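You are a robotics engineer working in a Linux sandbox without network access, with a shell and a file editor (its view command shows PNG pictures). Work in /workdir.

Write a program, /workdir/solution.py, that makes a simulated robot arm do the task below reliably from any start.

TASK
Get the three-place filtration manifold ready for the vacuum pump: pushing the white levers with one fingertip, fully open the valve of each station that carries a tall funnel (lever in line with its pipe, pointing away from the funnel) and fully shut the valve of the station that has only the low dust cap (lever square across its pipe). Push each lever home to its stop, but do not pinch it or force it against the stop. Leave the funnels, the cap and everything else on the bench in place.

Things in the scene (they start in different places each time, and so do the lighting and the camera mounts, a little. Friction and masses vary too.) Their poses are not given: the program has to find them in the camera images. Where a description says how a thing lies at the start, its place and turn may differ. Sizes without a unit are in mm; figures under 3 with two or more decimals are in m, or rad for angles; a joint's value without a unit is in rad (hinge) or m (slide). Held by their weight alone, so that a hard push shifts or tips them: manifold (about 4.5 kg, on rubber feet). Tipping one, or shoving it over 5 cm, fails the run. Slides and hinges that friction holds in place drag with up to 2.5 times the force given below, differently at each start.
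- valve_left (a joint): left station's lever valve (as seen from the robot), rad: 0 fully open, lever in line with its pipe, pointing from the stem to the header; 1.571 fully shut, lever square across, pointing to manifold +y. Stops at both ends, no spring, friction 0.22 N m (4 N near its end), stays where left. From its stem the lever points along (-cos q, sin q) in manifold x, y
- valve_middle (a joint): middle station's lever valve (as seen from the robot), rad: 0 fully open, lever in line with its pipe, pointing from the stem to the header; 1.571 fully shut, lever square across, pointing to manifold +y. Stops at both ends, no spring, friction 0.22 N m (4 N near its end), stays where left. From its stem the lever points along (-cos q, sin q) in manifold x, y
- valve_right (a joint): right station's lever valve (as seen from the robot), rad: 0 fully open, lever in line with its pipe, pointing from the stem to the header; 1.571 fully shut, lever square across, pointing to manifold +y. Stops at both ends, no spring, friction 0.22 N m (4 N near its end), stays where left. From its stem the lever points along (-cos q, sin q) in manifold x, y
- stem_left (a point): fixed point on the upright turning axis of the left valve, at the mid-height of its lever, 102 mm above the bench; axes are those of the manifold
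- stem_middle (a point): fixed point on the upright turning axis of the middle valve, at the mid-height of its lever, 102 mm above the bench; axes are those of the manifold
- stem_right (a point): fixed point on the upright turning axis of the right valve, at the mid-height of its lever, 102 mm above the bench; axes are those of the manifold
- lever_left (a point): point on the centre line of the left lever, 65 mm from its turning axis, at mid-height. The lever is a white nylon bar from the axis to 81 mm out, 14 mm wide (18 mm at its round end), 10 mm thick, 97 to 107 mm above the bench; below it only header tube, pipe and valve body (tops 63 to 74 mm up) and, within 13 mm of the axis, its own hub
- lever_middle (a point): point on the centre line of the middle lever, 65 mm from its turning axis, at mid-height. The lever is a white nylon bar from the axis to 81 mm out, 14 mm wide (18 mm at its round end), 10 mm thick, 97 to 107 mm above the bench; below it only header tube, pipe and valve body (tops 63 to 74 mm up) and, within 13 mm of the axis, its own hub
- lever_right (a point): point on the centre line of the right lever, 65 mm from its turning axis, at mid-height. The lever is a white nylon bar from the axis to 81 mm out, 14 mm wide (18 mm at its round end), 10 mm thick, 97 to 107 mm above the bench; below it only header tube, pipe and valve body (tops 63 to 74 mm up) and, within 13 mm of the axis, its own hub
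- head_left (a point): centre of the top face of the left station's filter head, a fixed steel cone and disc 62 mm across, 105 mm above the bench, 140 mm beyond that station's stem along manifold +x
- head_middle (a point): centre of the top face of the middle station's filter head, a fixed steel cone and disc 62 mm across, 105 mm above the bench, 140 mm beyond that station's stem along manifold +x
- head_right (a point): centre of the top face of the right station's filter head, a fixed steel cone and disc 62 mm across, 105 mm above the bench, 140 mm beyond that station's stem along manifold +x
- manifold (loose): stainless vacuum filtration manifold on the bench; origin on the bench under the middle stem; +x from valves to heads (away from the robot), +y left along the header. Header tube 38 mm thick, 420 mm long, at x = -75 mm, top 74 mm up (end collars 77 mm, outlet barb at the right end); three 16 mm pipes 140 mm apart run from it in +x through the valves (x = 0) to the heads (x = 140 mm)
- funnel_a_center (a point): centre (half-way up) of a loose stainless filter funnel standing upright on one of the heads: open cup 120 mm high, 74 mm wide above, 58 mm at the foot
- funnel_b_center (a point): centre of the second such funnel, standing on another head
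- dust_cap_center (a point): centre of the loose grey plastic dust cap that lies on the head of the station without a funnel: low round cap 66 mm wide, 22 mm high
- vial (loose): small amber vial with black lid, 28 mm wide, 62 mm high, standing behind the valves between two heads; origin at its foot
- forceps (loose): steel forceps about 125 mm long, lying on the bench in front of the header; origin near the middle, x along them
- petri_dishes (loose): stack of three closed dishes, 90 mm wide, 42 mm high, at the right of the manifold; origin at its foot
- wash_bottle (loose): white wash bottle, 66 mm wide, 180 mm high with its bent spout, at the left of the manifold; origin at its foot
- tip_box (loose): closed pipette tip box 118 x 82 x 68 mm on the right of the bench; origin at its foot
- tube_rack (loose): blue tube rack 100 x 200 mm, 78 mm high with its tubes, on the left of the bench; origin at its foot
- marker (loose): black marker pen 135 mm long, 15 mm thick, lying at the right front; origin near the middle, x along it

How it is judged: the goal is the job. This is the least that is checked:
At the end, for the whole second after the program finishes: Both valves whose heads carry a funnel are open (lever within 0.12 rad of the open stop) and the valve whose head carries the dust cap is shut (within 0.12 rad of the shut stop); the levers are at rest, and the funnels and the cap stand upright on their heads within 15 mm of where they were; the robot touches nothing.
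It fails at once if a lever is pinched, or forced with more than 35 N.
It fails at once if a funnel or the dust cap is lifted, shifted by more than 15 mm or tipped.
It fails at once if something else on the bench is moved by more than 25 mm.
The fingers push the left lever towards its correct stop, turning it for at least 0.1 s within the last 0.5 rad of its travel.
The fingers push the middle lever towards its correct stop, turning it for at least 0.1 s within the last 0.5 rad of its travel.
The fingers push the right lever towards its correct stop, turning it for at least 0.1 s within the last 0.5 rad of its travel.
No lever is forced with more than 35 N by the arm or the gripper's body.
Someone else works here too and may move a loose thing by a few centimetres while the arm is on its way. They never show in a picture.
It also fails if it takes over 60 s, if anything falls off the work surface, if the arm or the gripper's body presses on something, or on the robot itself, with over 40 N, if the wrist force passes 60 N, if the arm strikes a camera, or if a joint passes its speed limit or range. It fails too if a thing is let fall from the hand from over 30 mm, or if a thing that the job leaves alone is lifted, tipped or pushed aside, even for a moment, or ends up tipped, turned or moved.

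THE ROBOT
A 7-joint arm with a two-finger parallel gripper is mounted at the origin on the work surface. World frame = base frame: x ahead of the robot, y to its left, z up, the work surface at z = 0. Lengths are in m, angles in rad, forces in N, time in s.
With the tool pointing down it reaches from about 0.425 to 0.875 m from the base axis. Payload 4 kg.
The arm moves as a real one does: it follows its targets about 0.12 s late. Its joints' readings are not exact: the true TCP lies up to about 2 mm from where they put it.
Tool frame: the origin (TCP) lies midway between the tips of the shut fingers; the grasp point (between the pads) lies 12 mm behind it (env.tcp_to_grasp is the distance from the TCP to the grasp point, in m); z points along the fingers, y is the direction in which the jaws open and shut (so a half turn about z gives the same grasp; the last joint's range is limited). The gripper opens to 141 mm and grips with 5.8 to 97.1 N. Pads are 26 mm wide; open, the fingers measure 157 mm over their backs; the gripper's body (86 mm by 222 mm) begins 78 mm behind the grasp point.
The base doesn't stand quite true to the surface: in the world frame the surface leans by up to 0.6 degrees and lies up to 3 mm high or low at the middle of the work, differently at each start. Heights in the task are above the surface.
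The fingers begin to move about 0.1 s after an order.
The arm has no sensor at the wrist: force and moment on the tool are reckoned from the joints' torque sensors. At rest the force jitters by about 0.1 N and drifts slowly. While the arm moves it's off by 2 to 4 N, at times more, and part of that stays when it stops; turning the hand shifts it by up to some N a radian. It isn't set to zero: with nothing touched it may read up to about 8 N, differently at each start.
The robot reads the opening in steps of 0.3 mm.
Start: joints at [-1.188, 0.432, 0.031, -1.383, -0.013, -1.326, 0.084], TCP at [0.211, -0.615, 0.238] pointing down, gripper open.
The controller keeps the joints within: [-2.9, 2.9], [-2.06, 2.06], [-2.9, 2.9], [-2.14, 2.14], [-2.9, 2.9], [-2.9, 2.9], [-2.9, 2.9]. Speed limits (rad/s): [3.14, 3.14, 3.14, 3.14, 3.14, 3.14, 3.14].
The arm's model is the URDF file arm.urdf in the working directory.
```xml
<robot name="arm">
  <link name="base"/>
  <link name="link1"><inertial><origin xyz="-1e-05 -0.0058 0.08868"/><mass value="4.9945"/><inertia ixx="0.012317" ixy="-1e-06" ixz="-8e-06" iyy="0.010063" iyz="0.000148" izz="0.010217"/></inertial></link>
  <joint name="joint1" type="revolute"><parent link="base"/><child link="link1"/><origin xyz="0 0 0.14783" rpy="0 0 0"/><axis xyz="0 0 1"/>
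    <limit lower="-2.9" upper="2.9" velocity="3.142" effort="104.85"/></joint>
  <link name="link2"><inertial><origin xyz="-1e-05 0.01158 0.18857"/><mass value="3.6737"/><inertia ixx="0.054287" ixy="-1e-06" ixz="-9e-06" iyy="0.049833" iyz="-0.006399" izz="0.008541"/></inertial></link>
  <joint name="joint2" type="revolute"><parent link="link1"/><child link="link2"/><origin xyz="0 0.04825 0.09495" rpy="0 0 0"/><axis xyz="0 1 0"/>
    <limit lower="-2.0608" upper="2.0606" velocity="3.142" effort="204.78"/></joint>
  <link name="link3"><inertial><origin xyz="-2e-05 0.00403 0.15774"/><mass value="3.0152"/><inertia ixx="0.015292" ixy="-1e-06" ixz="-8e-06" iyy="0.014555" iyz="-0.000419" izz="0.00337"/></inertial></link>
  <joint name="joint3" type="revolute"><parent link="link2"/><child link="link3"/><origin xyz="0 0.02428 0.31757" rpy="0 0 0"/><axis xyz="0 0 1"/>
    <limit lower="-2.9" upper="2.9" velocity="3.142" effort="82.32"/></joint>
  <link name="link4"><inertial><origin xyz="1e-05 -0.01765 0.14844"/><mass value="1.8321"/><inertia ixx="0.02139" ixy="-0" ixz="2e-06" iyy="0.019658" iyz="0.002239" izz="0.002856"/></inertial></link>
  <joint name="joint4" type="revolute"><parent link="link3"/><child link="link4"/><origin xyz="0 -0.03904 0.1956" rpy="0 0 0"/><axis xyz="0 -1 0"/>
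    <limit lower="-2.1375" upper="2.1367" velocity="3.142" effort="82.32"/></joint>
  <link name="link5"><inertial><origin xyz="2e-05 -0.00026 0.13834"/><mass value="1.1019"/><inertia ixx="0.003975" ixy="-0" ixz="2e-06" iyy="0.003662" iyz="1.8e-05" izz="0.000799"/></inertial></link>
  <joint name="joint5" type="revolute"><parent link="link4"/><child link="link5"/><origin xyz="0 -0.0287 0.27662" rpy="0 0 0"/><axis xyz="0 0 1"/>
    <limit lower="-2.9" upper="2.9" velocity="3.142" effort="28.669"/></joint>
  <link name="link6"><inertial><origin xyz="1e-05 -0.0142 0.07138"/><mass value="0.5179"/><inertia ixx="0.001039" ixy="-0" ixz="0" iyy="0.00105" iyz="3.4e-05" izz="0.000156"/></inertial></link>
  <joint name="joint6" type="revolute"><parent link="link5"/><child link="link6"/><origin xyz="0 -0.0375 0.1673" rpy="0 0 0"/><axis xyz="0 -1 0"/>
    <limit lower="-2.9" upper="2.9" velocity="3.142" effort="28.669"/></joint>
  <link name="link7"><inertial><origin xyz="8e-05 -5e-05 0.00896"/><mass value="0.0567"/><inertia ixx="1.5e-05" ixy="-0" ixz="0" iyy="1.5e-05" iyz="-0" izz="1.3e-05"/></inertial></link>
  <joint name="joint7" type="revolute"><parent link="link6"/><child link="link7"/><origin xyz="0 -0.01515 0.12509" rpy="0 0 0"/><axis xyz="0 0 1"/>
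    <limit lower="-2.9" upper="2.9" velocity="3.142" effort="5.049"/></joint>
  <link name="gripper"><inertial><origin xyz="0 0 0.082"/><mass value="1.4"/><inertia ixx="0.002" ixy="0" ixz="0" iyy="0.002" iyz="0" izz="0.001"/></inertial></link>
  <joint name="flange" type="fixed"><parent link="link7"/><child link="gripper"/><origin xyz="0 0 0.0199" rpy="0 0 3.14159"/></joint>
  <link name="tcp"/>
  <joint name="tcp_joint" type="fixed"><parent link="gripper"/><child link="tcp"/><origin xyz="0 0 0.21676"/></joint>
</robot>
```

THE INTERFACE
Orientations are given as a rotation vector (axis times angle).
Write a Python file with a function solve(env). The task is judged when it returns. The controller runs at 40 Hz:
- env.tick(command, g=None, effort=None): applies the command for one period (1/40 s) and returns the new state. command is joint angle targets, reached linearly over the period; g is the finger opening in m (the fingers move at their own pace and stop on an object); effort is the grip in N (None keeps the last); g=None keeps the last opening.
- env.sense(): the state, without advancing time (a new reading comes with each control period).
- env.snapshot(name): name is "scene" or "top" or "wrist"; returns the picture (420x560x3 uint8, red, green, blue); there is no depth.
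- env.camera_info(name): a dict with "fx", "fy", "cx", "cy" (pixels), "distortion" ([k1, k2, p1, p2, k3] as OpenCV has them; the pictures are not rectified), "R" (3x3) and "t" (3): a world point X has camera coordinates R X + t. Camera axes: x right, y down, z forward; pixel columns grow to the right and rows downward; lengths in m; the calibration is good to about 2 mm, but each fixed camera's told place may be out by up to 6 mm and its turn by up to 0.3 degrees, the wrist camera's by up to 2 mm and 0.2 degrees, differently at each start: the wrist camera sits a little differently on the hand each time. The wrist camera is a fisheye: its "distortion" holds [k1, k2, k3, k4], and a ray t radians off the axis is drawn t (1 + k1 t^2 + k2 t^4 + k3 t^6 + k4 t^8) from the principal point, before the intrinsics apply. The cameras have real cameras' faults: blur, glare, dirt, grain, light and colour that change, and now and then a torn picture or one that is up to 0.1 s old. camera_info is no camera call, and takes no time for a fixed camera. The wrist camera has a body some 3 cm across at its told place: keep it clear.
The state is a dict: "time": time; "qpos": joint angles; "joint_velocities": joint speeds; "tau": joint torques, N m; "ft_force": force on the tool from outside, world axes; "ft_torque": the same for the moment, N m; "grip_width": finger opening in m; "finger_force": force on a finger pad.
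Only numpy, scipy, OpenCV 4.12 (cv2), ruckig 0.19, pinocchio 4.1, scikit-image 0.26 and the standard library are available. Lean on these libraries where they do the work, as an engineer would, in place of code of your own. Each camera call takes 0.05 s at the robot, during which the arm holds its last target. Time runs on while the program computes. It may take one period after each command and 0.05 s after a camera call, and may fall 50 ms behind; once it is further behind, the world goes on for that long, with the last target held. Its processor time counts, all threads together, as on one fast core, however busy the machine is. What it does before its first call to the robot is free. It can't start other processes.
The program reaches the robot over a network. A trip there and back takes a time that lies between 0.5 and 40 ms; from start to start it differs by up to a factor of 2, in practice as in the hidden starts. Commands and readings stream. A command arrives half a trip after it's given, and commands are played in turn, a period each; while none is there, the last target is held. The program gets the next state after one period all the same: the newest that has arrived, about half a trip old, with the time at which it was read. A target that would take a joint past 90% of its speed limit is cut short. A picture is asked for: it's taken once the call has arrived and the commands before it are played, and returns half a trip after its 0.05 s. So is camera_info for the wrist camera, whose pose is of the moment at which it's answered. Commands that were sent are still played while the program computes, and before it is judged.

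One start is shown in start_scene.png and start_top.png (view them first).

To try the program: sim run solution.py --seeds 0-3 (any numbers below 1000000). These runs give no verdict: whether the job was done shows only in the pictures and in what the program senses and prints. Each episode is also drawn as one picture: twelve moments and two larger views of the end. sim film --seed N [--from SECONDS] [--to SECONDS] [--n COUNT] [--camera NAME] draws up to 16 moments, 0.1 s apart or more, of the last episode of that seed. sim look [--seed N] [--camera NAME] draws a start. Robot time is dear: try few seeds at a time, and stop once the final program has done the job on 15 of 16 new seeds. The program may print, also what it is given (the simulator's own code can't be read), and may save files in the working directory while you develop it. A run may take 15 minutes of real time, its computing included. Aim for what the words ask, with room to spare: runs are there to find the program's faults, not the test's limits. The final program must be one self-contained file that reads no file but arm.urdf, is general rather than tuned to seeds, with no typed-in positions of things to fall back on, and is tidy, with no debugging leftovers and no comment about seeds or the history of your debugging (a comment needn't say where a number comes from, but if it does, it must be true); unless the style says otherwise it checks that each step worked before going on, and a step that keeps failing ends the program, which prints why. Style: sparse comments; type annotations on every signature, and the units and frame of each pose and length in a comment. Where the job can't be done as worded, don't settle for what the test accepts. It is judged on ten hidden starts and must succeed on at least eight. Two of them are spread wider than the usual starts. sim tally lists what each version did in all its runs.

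View /workdir/start_scene.png

View /workdir/start_top.png

```bash
cd /workdir; ls -la; sim --help; cat arm.urdf | head -50; nproc; python3 -V
```

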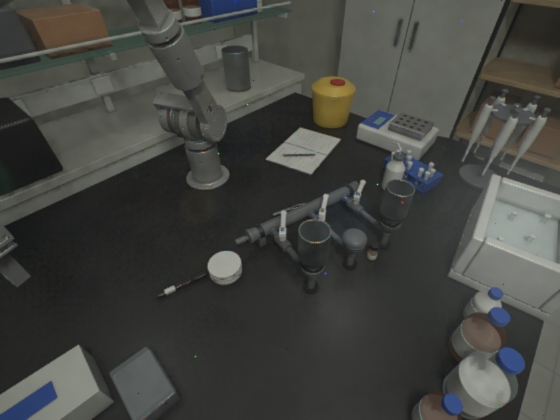

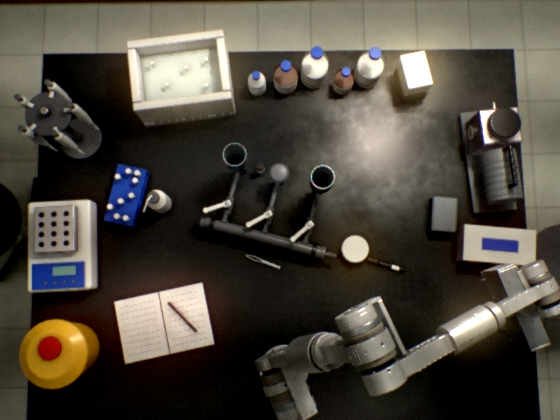

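```text
total 608
drwxr-xr-x  3 agent agent   4096 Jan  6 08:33 .
drwxr-xr-x 23 root  root    4096 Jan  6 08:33 ..
-rw-r--r--  1 agent agent   3473 Jan  1  1970 arm.urdf
drwxr-xr-x  2 agent agent   4096 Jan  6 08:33 pics
-rw-r--r--  1 agent agent 257277 Jan  1  1970 start_scene.png
-rw-r--r--  1 agent agent 347110 Jan  1  1970 start_top.png
usage: sim [-h] {run,look,film,tally} ...

positional arguments:
  {run,look,film,tally}

options:
  -h, --help            show this help message and exit
<robot name="arm">
  <link name="base"/>
  <link name="link1"><inertial><origin xyz="-1e-05 -0.0058 0.08868"/><mass value="4.9945"/><inertia ixx="0.012317" ixy="-1e-06" ixz="-8e-06" iyy="0.010063" iyz="0.000148" izz="0.010217"/></inertial></link>
  <joint name="joint1" type="revolute"><parent link="base"/><child link="link1"/><origin xyz="0 0 0.14783" rpy="0 0 0"/><axis xyz="0 0 1"/>
    <limit lower="-2.9" upper="2.9" velocity="3.142" effort="104.85"/></joint>
  <link name="link2"><inertial><origin xyz="-1e-05 0.01158 0.18857"/><mass value="3.6737"/><inertia ixx="0.054287" ixy="-1e-06" ixz="-9e-06" iyy="0.049833" iyz="-0.006399" izz="0.008541"/></inertial></link>
  <joint name="joint2" type="revolute"><parent link="link1"/><child link="link2"/><origin xyz="0 0.04825 0.09495" rpy="0 0 0"/><axis xyz="0 1 0"/>
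    <limit lower="-2.0608" upper="2.0606" velocity="3.142" effort="204.78"/></joint>
  <link name="link3"><inertial><origin xyz="-2e-05 0.00403 0.15774"/><mass value="3.0152"/><inertia ixx="0.015292" ixy="-1e-06" ixz="-8e-06" iyy="0.014555" iyz="-0.000419" izz="0.00337"/></inertial></link>
  <joint name="joint3" type="revolute"><parent link="link2"/><child link="link3"/><origin xyz="0 0.02428 0.31757" rpy="0 0 0"/><axis xyz="0 0 1"/>
    <limit lower="-2.9" upper="2.9" velocity="3.142" effort="82.32"/></joint>
  <link name="link4"><inertial><origin xyz="1e-05 -0.01765 0.14844"/><mass value="1.8321"/><inertia ixx="0.02139" ixy="-0" ixz="2e-06" iyy="0.019658" iyz="0.002239" izz="0.002856"/></inertial></link>
  <joint name="joint4" type="revolute"><parent link="link3"/><child link="link4"/><origin xyz="0 -0.03904 0.1956" rpy="0 0 0"/><axis xyz="0 -1 0"/>
    <limit lower="-2.1375" upper="2.1367" velocity="3.142" effort="82.32"/></joint>
  <link name="link5"><inertial><origin xyz="2e-05 -0.00026 0.13834"/><mass value="1.1019"/><inertia ixx="0.003975" ixy="-0" ixz="2e-06" iyy="0.003662" iyz="1.8e-05" izz="0.000799"/></inertial></link>
  <joint name="joint5" type="revolute"><parent link="link4"/><child link="link5"/><origin xyz="0 -0.0287 0.27662" rpy="0 0 0"/><axis xyz="0 0 1"/>
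    <limit lower="-2.9" upper="2.9" velocity="3.142" effort="28.669"/></joint>
  <link name="link6"><inertial><origin xyz="1e-05 -0.0142 0.07138"/><mass value="0.5179"/><inertia ixx="0.001039" ixy="-0" ixz="0" iyy="0.00105" iyz="3.4e-05" izz="0.000156"/></inertial></link>
  <joint name="joint6" type="revolute"><parent link="link5"/><child link="link6"/><origin xyz="0 -0.0375 0.1673" rpy="0 0 0"/><axis xyz="0 -1 0"/>
    <limit lower="-2.9" upper="2.9" velocity="3.142" effort="28.669"/></joint>
  <link name="link7"><inertial><origin xyz="8e-05 -5e-05 0.00896"/><mass value="0.0567"/><inertia ixx="1.5e-05" ixy="-0" ixz="0" iyy="1.5e-05" iyz="-0" izz="1.3e-05"/></inertial></link>
  <joint name="joint7" type="revolute"><parent link="link6"/><child link="link7"/><origin xyz="0 -0.01515 0.12509" rpy="0 0 0"/><axis xyz="0 0 1"/>
    <limit lower="-2.9" upper="2.9" velocity="3.142" effort="5.049"/></joint>
  <link name="gripper"><inertial><origin xyz="0 0 0.082"/><mass value="1.4"/><inertia ixx="0.002" ixy="0" ixz="0" iyy="0.002" iyz="0" izz="0.001"/></inertial></link>
  <joint name="flange" type="fixed"><parent link="link7"/><child link="gripper"/><origin xyz="0 0 0.0199" rpy="0 0 3.14159"/></joint>
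  <link name="tcp"/>
  <joint name="tcp_joint" type="fixed"><parent link="gripper"/><child link="tcp"/><origin xyz="0 0 0.21676"/></joint>
</robot>4
Python 3.13.15
```

```bash
cd /workdir; for c in run look film tally; do sim $c --help; done; ls pics; for s in 1 2 3 4 5 6; do sim look --seed $s --camera top; done; sim look --seed 1 --camera wrist; ls pics
```

```text
usage: sim run [-h] [--seeds SEEDS] [--film] program

positional arguments:
  program

options:
  -h, --help     show this help message and exit
  --seeds SEEDS
  --film
usage: sim look [-h] [--seed SEED] [--camera CAMERA]

options:
  -h, --help       show this help message and exit
  --seed SEED
  --camera CAMERA
usage: sim film [-h] [--seed SEED] [--from START] [--to STOP] [--n N]
                [--camera CAMERA]

options:
  -h, --help       show this help message and exit
  --seed SEED
  --from START
  --to STOP
  --n N
  --camera CAMERA
usage: sim tally [-h] [program]

positional arguments:
  program

options:
  -h, --help  show this help message and exit
picture: /workdir/pics/look_1.png
picture: /workdir/pics/look_2.png
picture: /workdir/pics/look_3.png
picture: /workdir/pics/look_4.png
picture: /workdir/pics/look_5.png
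picture: /workdir/pics/look_6.png
picture: /workdir/pics/look_7.png
look_1.png
look_2.png
look_3.png
look_4.png
look_5.png
look_6.png
look_7.png
```

```bash
cd /workdir; python3 -c "
import cv2,numpy as np
I=[cv2.imread(f'pics/look_{i}.png') for i in range(1,8)]
print([i.shape for i in I])
cv2.imwrite('m.png',np.vstack([np.hstack(I[0:3]),np.hstack(I[3:6])]))"
```

View /workdir/m.png

View /workdir/pics/look_7.png

```text
[(420, 560, 3), (420, 560, 3), (420, 560, 3), (420, 560, 3), (420, 560, 3), (420, 560, 3), (420, 560, 3)]
```

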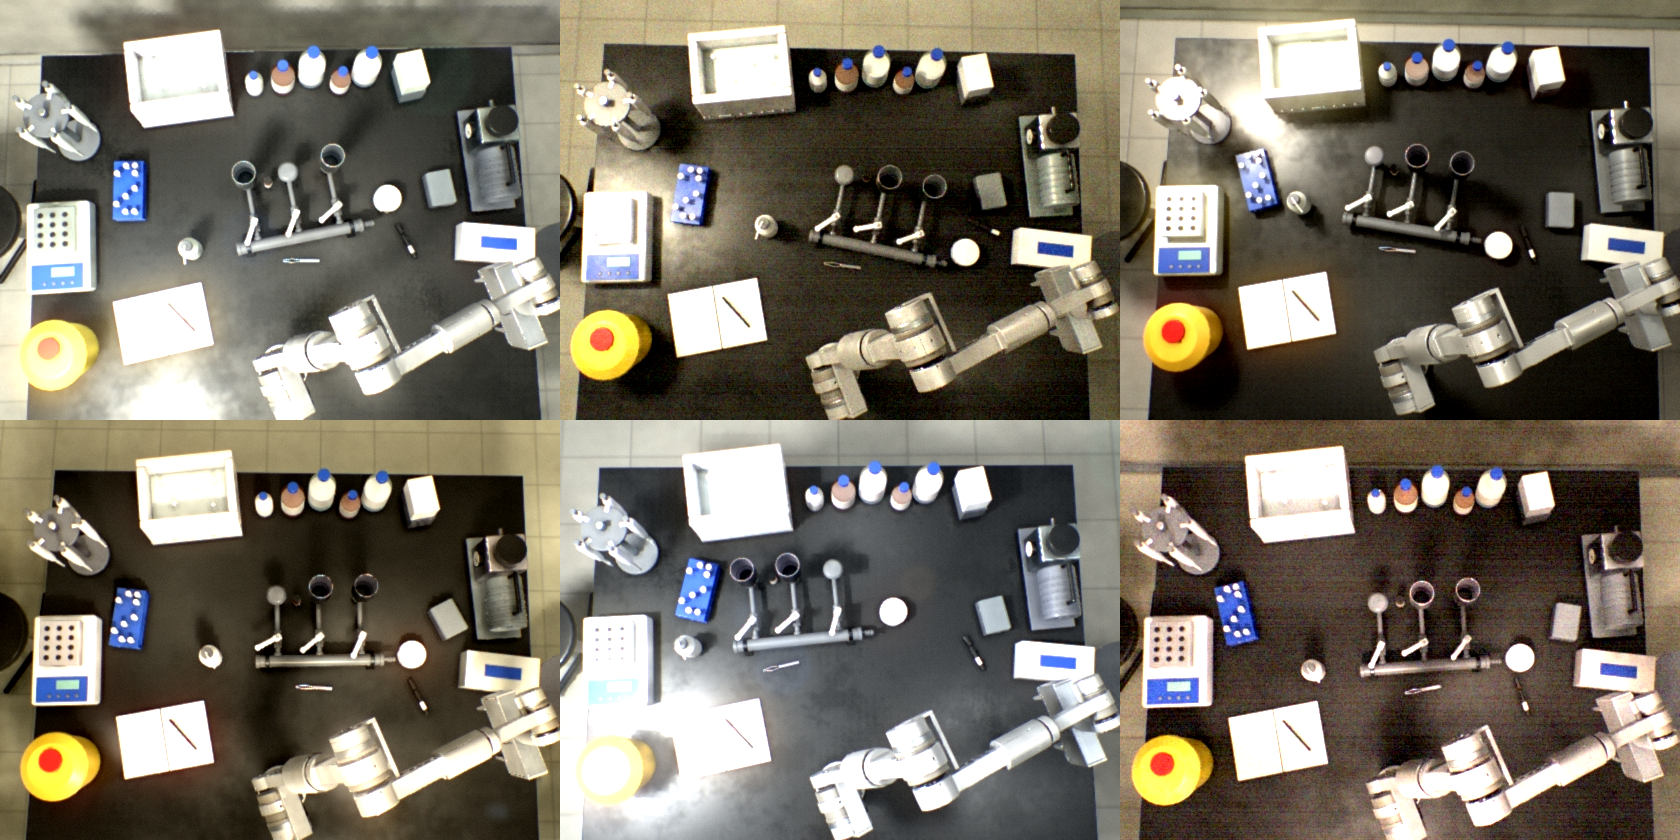

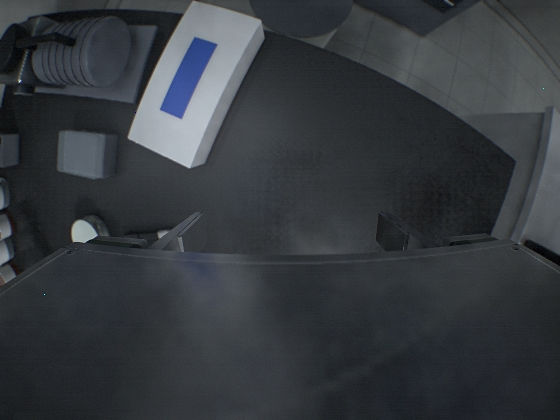

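```bash
cd /workdir; mkdir -p dev; cat > dev/p0.py <<'E'
import numpy as np, pinocchio as pin
np.set_printoptions(precision=4,suppress=True)
def solve(env):
    m=pin.buildModelFromUrdf('arm.urdf');d=m.createData()
    s=env.sense();print(s)
    pin.framesForwardKinematics(m,d,np.array(s['qpos']));T=d.oMf[m.getFrameId('tcp')].homogeneous;print(T)
    for n in('top','scene','wrist'):
        c=env.camera_info(n);print(n,c);R=np.array(c['R']);t=np.array(c['t']);print('pos',-R.T@t)
    C=np.eye(4);C[:3,:3]=R.T;C[:3,3]=-R.T@t;print(np.linalg.inv(T)@C)
    print([a for a in dir(env) if a[0]!='_'])
    for i in range(40): s=env.tick(s['qpos'] if i==0 else q,0.0); q=s['qpos'] if i==0 else q
    print(s)
E
time sim run dev/p0.py --seeds 1
```

```text
seed 1: ran (2.32 s)
  peaks (forces smoothed over 0.04 s; joint_speed as a share of its limit): {'wrist_N': 0.39, 'joint_speed': 0.01}
  printed:
    {'time': 0.0, 'qpos': array([-1.1912,  0.4325,  0.0342, -1.3882, -0.0099, -1.3236,  0.0855]), 'joint_velocities': array([ 0.0017, -0.0005,  0.0029,  0.0007,  0.0022,  0.0011, -0.0002]), 'tau': array([  0.858 , -45.3793,  -1.6525,  14.3703,  -0.9764,  -0.541 ,
            -0.0116]), 'ft_force': array([-0.0487, -3.6926, -1.1563]), 'ft_torque': array([ 0.0068, -0.0061, -0.0161]), 'finger_force': 0.0, 'grip_width': 0.14060999999999998}
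    [[ 0.3217 -0.9468  0.0034  0.2111]
     [-0.9468 -0.3217  0.0041 -0.6134]
     [-0.0028 -0.0045 -1.      0.2361]
     [ 0.      0.      0.      1.    ]]
    top {'fx': 532.4666666666667, 'fy': 532.4666666666667, 'cx': 284.98333333333335, 'cy': 223.5, 'distortion': array([-0.0007,  0.    ,  0.    ,  0.    ,  0.    ]), 'R': array([[-0.0201, -0.9998, -0.0041],
           [-0.9924,  0.0204, -0.121 ],
           [ 0.121 ,  0.0016, -0.9927]]), 't': array([0.0041, 0.479 , 1.7784])}
    pos [ 0.2602 -0.0085  1.8233]
    scene {'fx': 303.81750000000005, 'fy': 303.81750000000005, 'cx': 294.9816666666666, 'cy': 212.74916666666667, 'distortion': array([0., 0., 0., 0., 0.]), 'R': array([[ 0.7978,  0.603 ,  0.0003],
           [ 0.4046, -0.5349, -0.7417],
           [-0.4471,  0.5919, -0.6707]]), 't': array([-0.3674, -0.1064,  1.1529])}
    pos [ 0.8516 -0.5177  0.6945]
    wrist {'fx': 262.02049999999997, 'fy': 262.185, 'cx': 283.2625, 'cy': 196.46949999999998, 'distortion': array([-0.0207, -0.0039,  0.0027, -0.0013]), 'R': array([[-0.9468, -0.3218, -0.0048],
           [-0.3151,  0.9236,  0.2185],
           [-0.0659,  0.2083, -0.9758]]), 't': array([0.0121, 0.6038, 0.5792])}
    pos [ 0.2398 -0.6745  0.4334]
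    [[ 0.0001 -0.9765 -0.2157  0.0665]
     [ 1.      0.0002 -0.0002 -0.0084]
     [ 0.0003 -0.2157  0.9765 -0.1975]
     [ 0.      0.      0.      1.    ]]
    ['IKError', 'camera_info', 'sense', 'snapshot', 'tcp_to_grasp', 'tick']
    {'time': 1.0083, 'qpos': array([-1.1912,  0.4325,  0.0342, -1.3888, -0.0096, -1.3236,  0.0857]), 'joint_velocities': array([ 0.0016, -0.0002,  0.0003, -0.0006,  0.0007,  0.0002,  0.0012]), 'tau': array([  3.1431, -44.3504,   1.4982,  14.3879,  -0.3861,   0.397 ,
            -0.0017]), 'ft_force': array([-0.9713, -2.0781, -0.9691]), 'ft_torque': array([ 0.0278,  0.0326, -0.1006]), 'finger_force': 0.0, 'grip_width': 0.020124}
seed 1 drawn, picture: /workdir/pics/film_1_1.png
1 run

real	0m4.249s
user	0m0.033s
sys	0m0.000s
```

```bash
cd /workdir; cat > dev/core.py <<'E'
from __future__ import annotations

from dataclasses import dataclass
from typing import Any

import cv2
import numpy as np
import pinocchio as pin
from ruckig import InputParameter, Ruckig, Trajectory
from scipy.optimize import least_squares

cv2.setNumThreads(1)
DT = 1 / 40
PITCH = 0.140
LEVER_Z = 0.102
SHUT = np.pi / 2

@dataclass
class View:
    image: np.ndarray
    info: dict
    fisheye: bool
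    def project(self, points):
        c = self.info
        p = points @ np.asarray(c["R"]).T + c["t"]
        K = np.array([[c["fx"], 0, c["cx"]], [0, c["fy"], c["cy"]], [0, 0, 1]])
        flat = np.ascontiguousarray(p.reshape(-1, 1, 3)); zero=np.zeros(3)
        f = cv2.fisheye.projectPoints if self.fisheye else cv2.projectPoints
        return f(flat, zero, zero, K, np.asarray(c["distortion"], float))[0].reshape(points.shape[:-1] + (2,))
    def sample(self, points):
        uv=self.project(points).astype(np.float32)
        return cv2.remap(self.image, uv, None, cv2.INTER_LINEAR, borderMode=cv2.BORDER_REPLICATE)

def box(direction, along, across, cell):
    n=int(0.1/cell); 
    x,y=np.mgrid[-n:n+1,-n:n+1]*cell
    u=x*np.cos(direction)+y*np.sin(direction); v=-x*np.sin(direction)+y*np.cos(direction)
    k=np.clip(np.minimum(u-along[0],along[1]-u)/cell+.5,0,1)*np.clip(np.minimum(v-across[0],across[1]-v)/cell+.5,0,1)
    return (k/k.sum()).astype(np.float32)

def search(view):
    cell=0.003
    xs=np.arange(0.28,0.85,cell); ys=np.arange(-0.55,0.55,cell)
    g=np.stack([*np.meshgrid(xs,ys,indexing='ij'),np.full((len(xs),len(ys)),LEVER_Z)],-1)
    o=view.sample(g).astype(np.float32)
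    step=np.radians(3); yaws=np.arange(-15,16)*step
    dirs=np.arange(15,76)*step
    R=[]
    for d in dirs:
        seg=[]
        for al in((-0.006,0.037),(0.037,0.080)):
            c,l,r=[cv2.filter2D(o,-1,box(d,al,a,cell)) for a in((-.005,.005),(.010,.018),(-.018,-.010))]
            seg.append(c-np.maximum(l,r))
        R.append(np.sqrt(np.clip(seg[0],0,None)*np.clip(seg[1],0,None)))
    R=np.array(R); best=(-1,)
    for i,yaw in enumerate(yaws):
        S=R[i:i+31].max(0); tot=1
        for s in(1,0,-1):
            off=s*PITCH*np.array([-np.sin(yaw),np.cos(yaw)])/cell
            tot=tot*cv2.warpAffine(S,np.array([[1,0,-off[1]],[0,1,-off[0]]]),S.shape[::-1])
        a,b=np.unravel_index(tot.argmax(),tot.shape)
        if tot[a,b]>best[0]: best=(tot[a,b],i,a,b)
    sc,i,a,b=best; yaw=yaws[i]; q=[]
    for s in(1,0,-1):
        off=np.rint(s*PITCH*np.array([-np.sin(yaw),np.cos(yaw)])/cell).astype(int)
        q.append(SHUT-step*R[i:i+31,a+off[0],b+off[1]].argmax())
    return sc**(1/3),xs[a],ys[b],yaw,q
E
cat > dev/t1.py <<'E'
import sys,time;sys.path.insert(0,'dev')
from core import *
c={'fx': 532.4667, 'fy': 532.4667, 'cx': 284.98, 'cy': 223.5, 'distortion': np.zeros(5), 'R': np.array([[-0.0201, -0.9998, -0.0041],[-0.9924,  0.0204, -0.121 ],[ 0.121 ,  0.0016, -0.9927]]), 't': np.array([0.0041, 0.479 , 1.7784])}
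for f in ['start_top.png']+[f'pics/look_{i}.png' for i in range(1,7)]:
    t=time.time();print(search(View(cv2.imread(f).min(2),c,False)),time.time()-t)
E
python3 dev/t1.py | sed 's/np.float..//g'
```

```text
((149.30376), (0.5050000000000002), (0.047000000000000486), (-0.26179938779914946), [(1.0471975511965976), (0.8377580409572781), (0.6283185307179585)]) 1.4698843955993652
((139.0709), (0.5080000000000002), (-0.042999999999999594), (0.15707963267948966), [(0.47123889803846897), (0.5235987755982987), (1.0471975511965976)]) 1.4191076755523682
((179.71571), (0.4630000000000002), (-0.10899999999999965), (-0.20943951023931956), [(0.7853981633974482), (1.2042771838760873), (1.0471975511965976)]) 1.4855961799621582
((164.9643), (0.5320000000000003), (-0.018999999999999573), (-0.20943951023931956), [(0.8377580409572781), (0.9424777960769379), (0.6283185307179585)]) 1.464604139328003
((175.14803), (0.4900000000000002), (-0.11799999999999966), (0.0), [(1.1519173063162573), (0.9424777960769379), (0.47123889803846897)]) 1.4856128692626953
((115.640144), (0.5650000000000003), (0.15800000000000058), (0.05235987755982989), [(0.6806784082777885), (0.9424777960769379), (0.36651914291880905)]) 1.4698858261108398
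((166.94093), (0.4720000000000002), (-0.06399999999999961), (0.05235987755982989), [(0.47123889803846897), (1.1519173063162573), (0.7330382858376183)]) 1.4851949214935303
```

```bash
cd /workdir; cat dev/core.py > dev/p1.py; cat >> dev/p1.py <<'E'
import pickle,os
def rz(a): return np.array([[np.cos(a),-np.sin(a),0],[np.sin(a),np.cos(a),0],[0,0,1]])
class Arm:
    def __init__(s,env):
        s.env=env; s.m=pin.buildModelFromUrdf('arm.urdf'); s.d=s.m.createData(); s.f=s.m.getFrameId('tcp')
        s.st=env.sense(); s.q=np.array(s.st['qpos'])
    def fk(s,q):
        pin.framesForwardKinematics(s.m,s.d,q); return s.d.oMf[s.f].copy()
    def ik(s,p,yaw,q):
        R=rz(yaw)@np.diag([1,-1,-1.]); q=q.copy()
        for i in range(100):
            T=s.fk(q); e=np.r_[p-T.translation,pin.log3(R@T.rotation.T)]
            if np.abs(e).max()<1e-6: break
            J=pin.computeFrameJacobian(s.m,s.d,q,s.f,pin.LOCAL_WORLD_ALIGNED); J[:,2]=0
            dq=J.T@np.linalg.solve(J@J.T+1e-5*np.eye(6),e); q+=dq*min(1,.2/np.abs(dq).max())
        return q
    def go(s,p,yaw,g=None):
        q=s.ik(p,yaw,s.q); i=InputParameter(7); i.current_position=s.q;i.target_position=q
        i.max_velocity=[1.2]*7;i.max_acceleration=[2.5]*7;i.max_jerk=[12]*7
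        tr=Trajectory(7);Ruckig(7).calculate(i,tr)
        for t in np.arange(DT,tr.duration+.4,DT): s.st=s.env.tick(np.array(tr.at_time(min(t,tr.duration))[0]),g)
        s.q=q
def solve(env):
    a=Arm(env); D={}
    def snap(n,k):
        D[k]=(env.snapshot(n),env.camera_info(n),a.fk(np.array(env.sense()['qpos'])).homogeneous); return D[k]
    im,c,_=snap('top','top'); snap('scene','scene')
    sc,x,y,yaw,q=search(View(im.min(2),c,False)); D['est']=(x,y,yaw,q); print(sc,D['est'])
    W=lambda *p: np.array([x,y,0])+rz(yaw)@np.array(p)
    T=a.fk(a.q); a.go(T.translation+[0,0,.08],np.arctan2(T.rotation[1,0],T.rotation[0,0]))
    a.go(W(-.04,0,.30),yaw); snap('wrist','w0'); print(a.q, a.fk(np.array(a.st['qpos'])).translation-a.fk(a.q).translation)
    a.go(W(-.03,0,.20),yaw); snap('wrist','w1');print(a.q)
    a.go(W(-.03,0,.16),yaw,0.0); 
    for i in range(20): env.tick(a.q)
    snap('wrist','w2');snap('scene','s2');snap('top','t2')
    a.go(W(-.03,.17,.19),yaw,0.0); snap('wrist','w3');snap('scene','s3');print(a.q)
    pickle.dump(D,open(f'dev/d_{x:.3f}_{y:.3f}.pkl','wb'))
E
sim run dev/p1.py --seeds 1-5; ls dev
python3 -c "
import pickle,glob,cv2,numpy as np
rows=[]
for f in sorted(glob.glob('dev/d_*')):
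    D=pickle.load(open(f,'rb'));rows.append(np.hstack([D[k][0] for k in ('w0','w1','w3')]))
cv2.imwrite('m.png',np.vstack(rows[:4])[...,::-1])"
```

View /workdir/m.png

```text
seed 1: ran (10.65 s, 1.47 s of it while the program computed)
  peaks (forces smoothed over 0.04 s; joint_speed as a share of its limit): {'wrist_N': 3.97, 'joint_speed': 0.41}
  printed:
    138.91594 (np.float64(0.5080000000000002), np.float64(-0.042999999999999594), np.float64(0.15707963267948966), [np.float64(0.47123889803846897), np.float64(0.5235987755982987), np.float64(1.0471975511965976)])
    [-0.03511058  0.06240552  0.03419145 -1.71961891 -0.00218038 -1.35960509
     -0.15760555] [6.71947724e-05 6.80187925e-04 4.05100140e-04]
    [-0.03012226  0.14424068  0.03419145 -1.86528797 -0.00542763 -1.1321528
     -0.15105738]
    [ 0.33171876  0.128715    0.03419145 -1.90865765 -0.00491292 -1.10429925
      0.21076026]
seed 2: ran (10.62 s, 1.52 s of it while the program computed)
  peaks (forces smoothed over 0.04 s; joint_speed as a share of its limit): {'wrist_N': 4.47, 'joint_speed': 0.42}
  printed:
    170.86679 (np.float64(0.4750000000000002), np.float64(-0.12399999999999967), np.float64(-0.20943951023931956), [np.float64(0.6806784082777885), np.float64(1.1519173063162573), np.float64(1.0471975511965976)])
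    [-1.86361956e-01  2.34815444e-02  3.41172494e-02 -1.76070345e+00
     -8.19479640e-04 -1.35742138e+00  5.73615909e-02] [0.0001913  0.00062766 0.00045519]
    [-0.18560591  0.10753682  0.03411725 -1.90807232 -0.00405563 -1.1260488
      0.05950146]
    [ 0.16954229  0.15803791  0.03411725 -1.87377074 -0.00599388 -1.1098816
      0.41534276]
seed 3: ran (10.87 s, 1.57 s of it while the program computed)
  peaks (forces smoothed over 0.04 s; joint_speed as a share of its limit): {'wrist_N': 4.13, 'joint_speed': 0.41}
  printed:
    167.6704 (np.float64(0.5170000000000002), np.float64(-0.012999999999999567), np.float64(-0.15707963267948966), [np.float64(0.890117918517108), np.float64(0.9424777960769379), np.float64(0.5759586531581287)])
    [ 0.05463988  0.07489144  0.03406173 -1.70606274 -0.00260535 -1.36068244
      0.24623189] [0.00127816 0.00071988 0.00048032]
    [ 0.05123626  0.15660334  0.03406173 -1.85050125 -0.00586017 -1.13458399
      0.24443978]
    [ 0.36226494  0.25718684  0.03406173 -1.7479307  -0.00954829 -1.1366352
      0.55630605]
seed 4: ran (10.6 s, 1.53 s of it while the program computed)
  peaks (forces smoothed over 0.04 s; joint_speed as a share of its limit): {'wrist_N': 3.26, 'joint_speed': 0.41}
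  printed:
    156.91872 (np.float64(0.5020000000000002), np.float64(-0.11799999999999966), np.float64(0.05235987755982989), [np.float64(1.1519173063162573), np.float64(0.9424777960769379), np.float64(0.47123889803846897)])
    [-0.18559022  0.07462104  0.0341532  -1.70635743 -0.00260295 -1.36065822
     -0.20334625] [0.00017225 0.00065017 0.00044188]
    [-0.17980979  0.1556868   0.0341532  -1.85160233 -0.00584229 -1.13439939
     -0.19595714]
    [ 0.17994028  0.12569157  0.0341532  -1.91219381 -0.00479401 -1.10378442
      0.16362542]
seed 5: ran (10.95 s, 1.5 s of it while the program computed)
  peaks (forces smoothed over 0.04 s; joint_speed as a share of its limit): {'wrist_N': 4.25, 'joint_speed': 0.41}
  printed:
    116.214165 (np.float64(0.5590000000000003), np.float64(0.14300000000000057), np.float64(0.10471975511965978), [np.float64(0.8377580409572781), np.float64(0.9424777960769379), np.float64(0.3141592653589793)])
    [ 0.32196767  0.18982359  0.03419224 -1.57270719 -0.00657064 -1.37917421
      0.25208049] [0.00014678 0.00083408 0.00030087]
    [ 0.31829129  0.26567662  0.03419224 -1.71193922 -0.00977298 -1.16414224
      0.25043337]
    [ 0.59804428  0.36375727  0.03419224 -1.59976032 -0.01316422 -1.17830005
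      0.53031919]
seed 1 drawn, picture: /workdir/pics/film_6_1.png
seed 2 drawn, picture: /workdir/pics/film_6_2.png
seed 3 drawn, picture: /workdir/pics/film_6_3.png
seed 4 drawn, picture: /workdir/pics/film_6_4.png
seed 5 drawn, picture: /workdir/pics/film_6_5.png
5 run
core.py
d_0.475_-0.124.pkl
d_0.502_-0.118.pkl
d_0.508_-0.043.pkl
d_0.517_-0.013.pkl
d_0.559_0.143.pkl
p0.py
p1.py
t1.py
```

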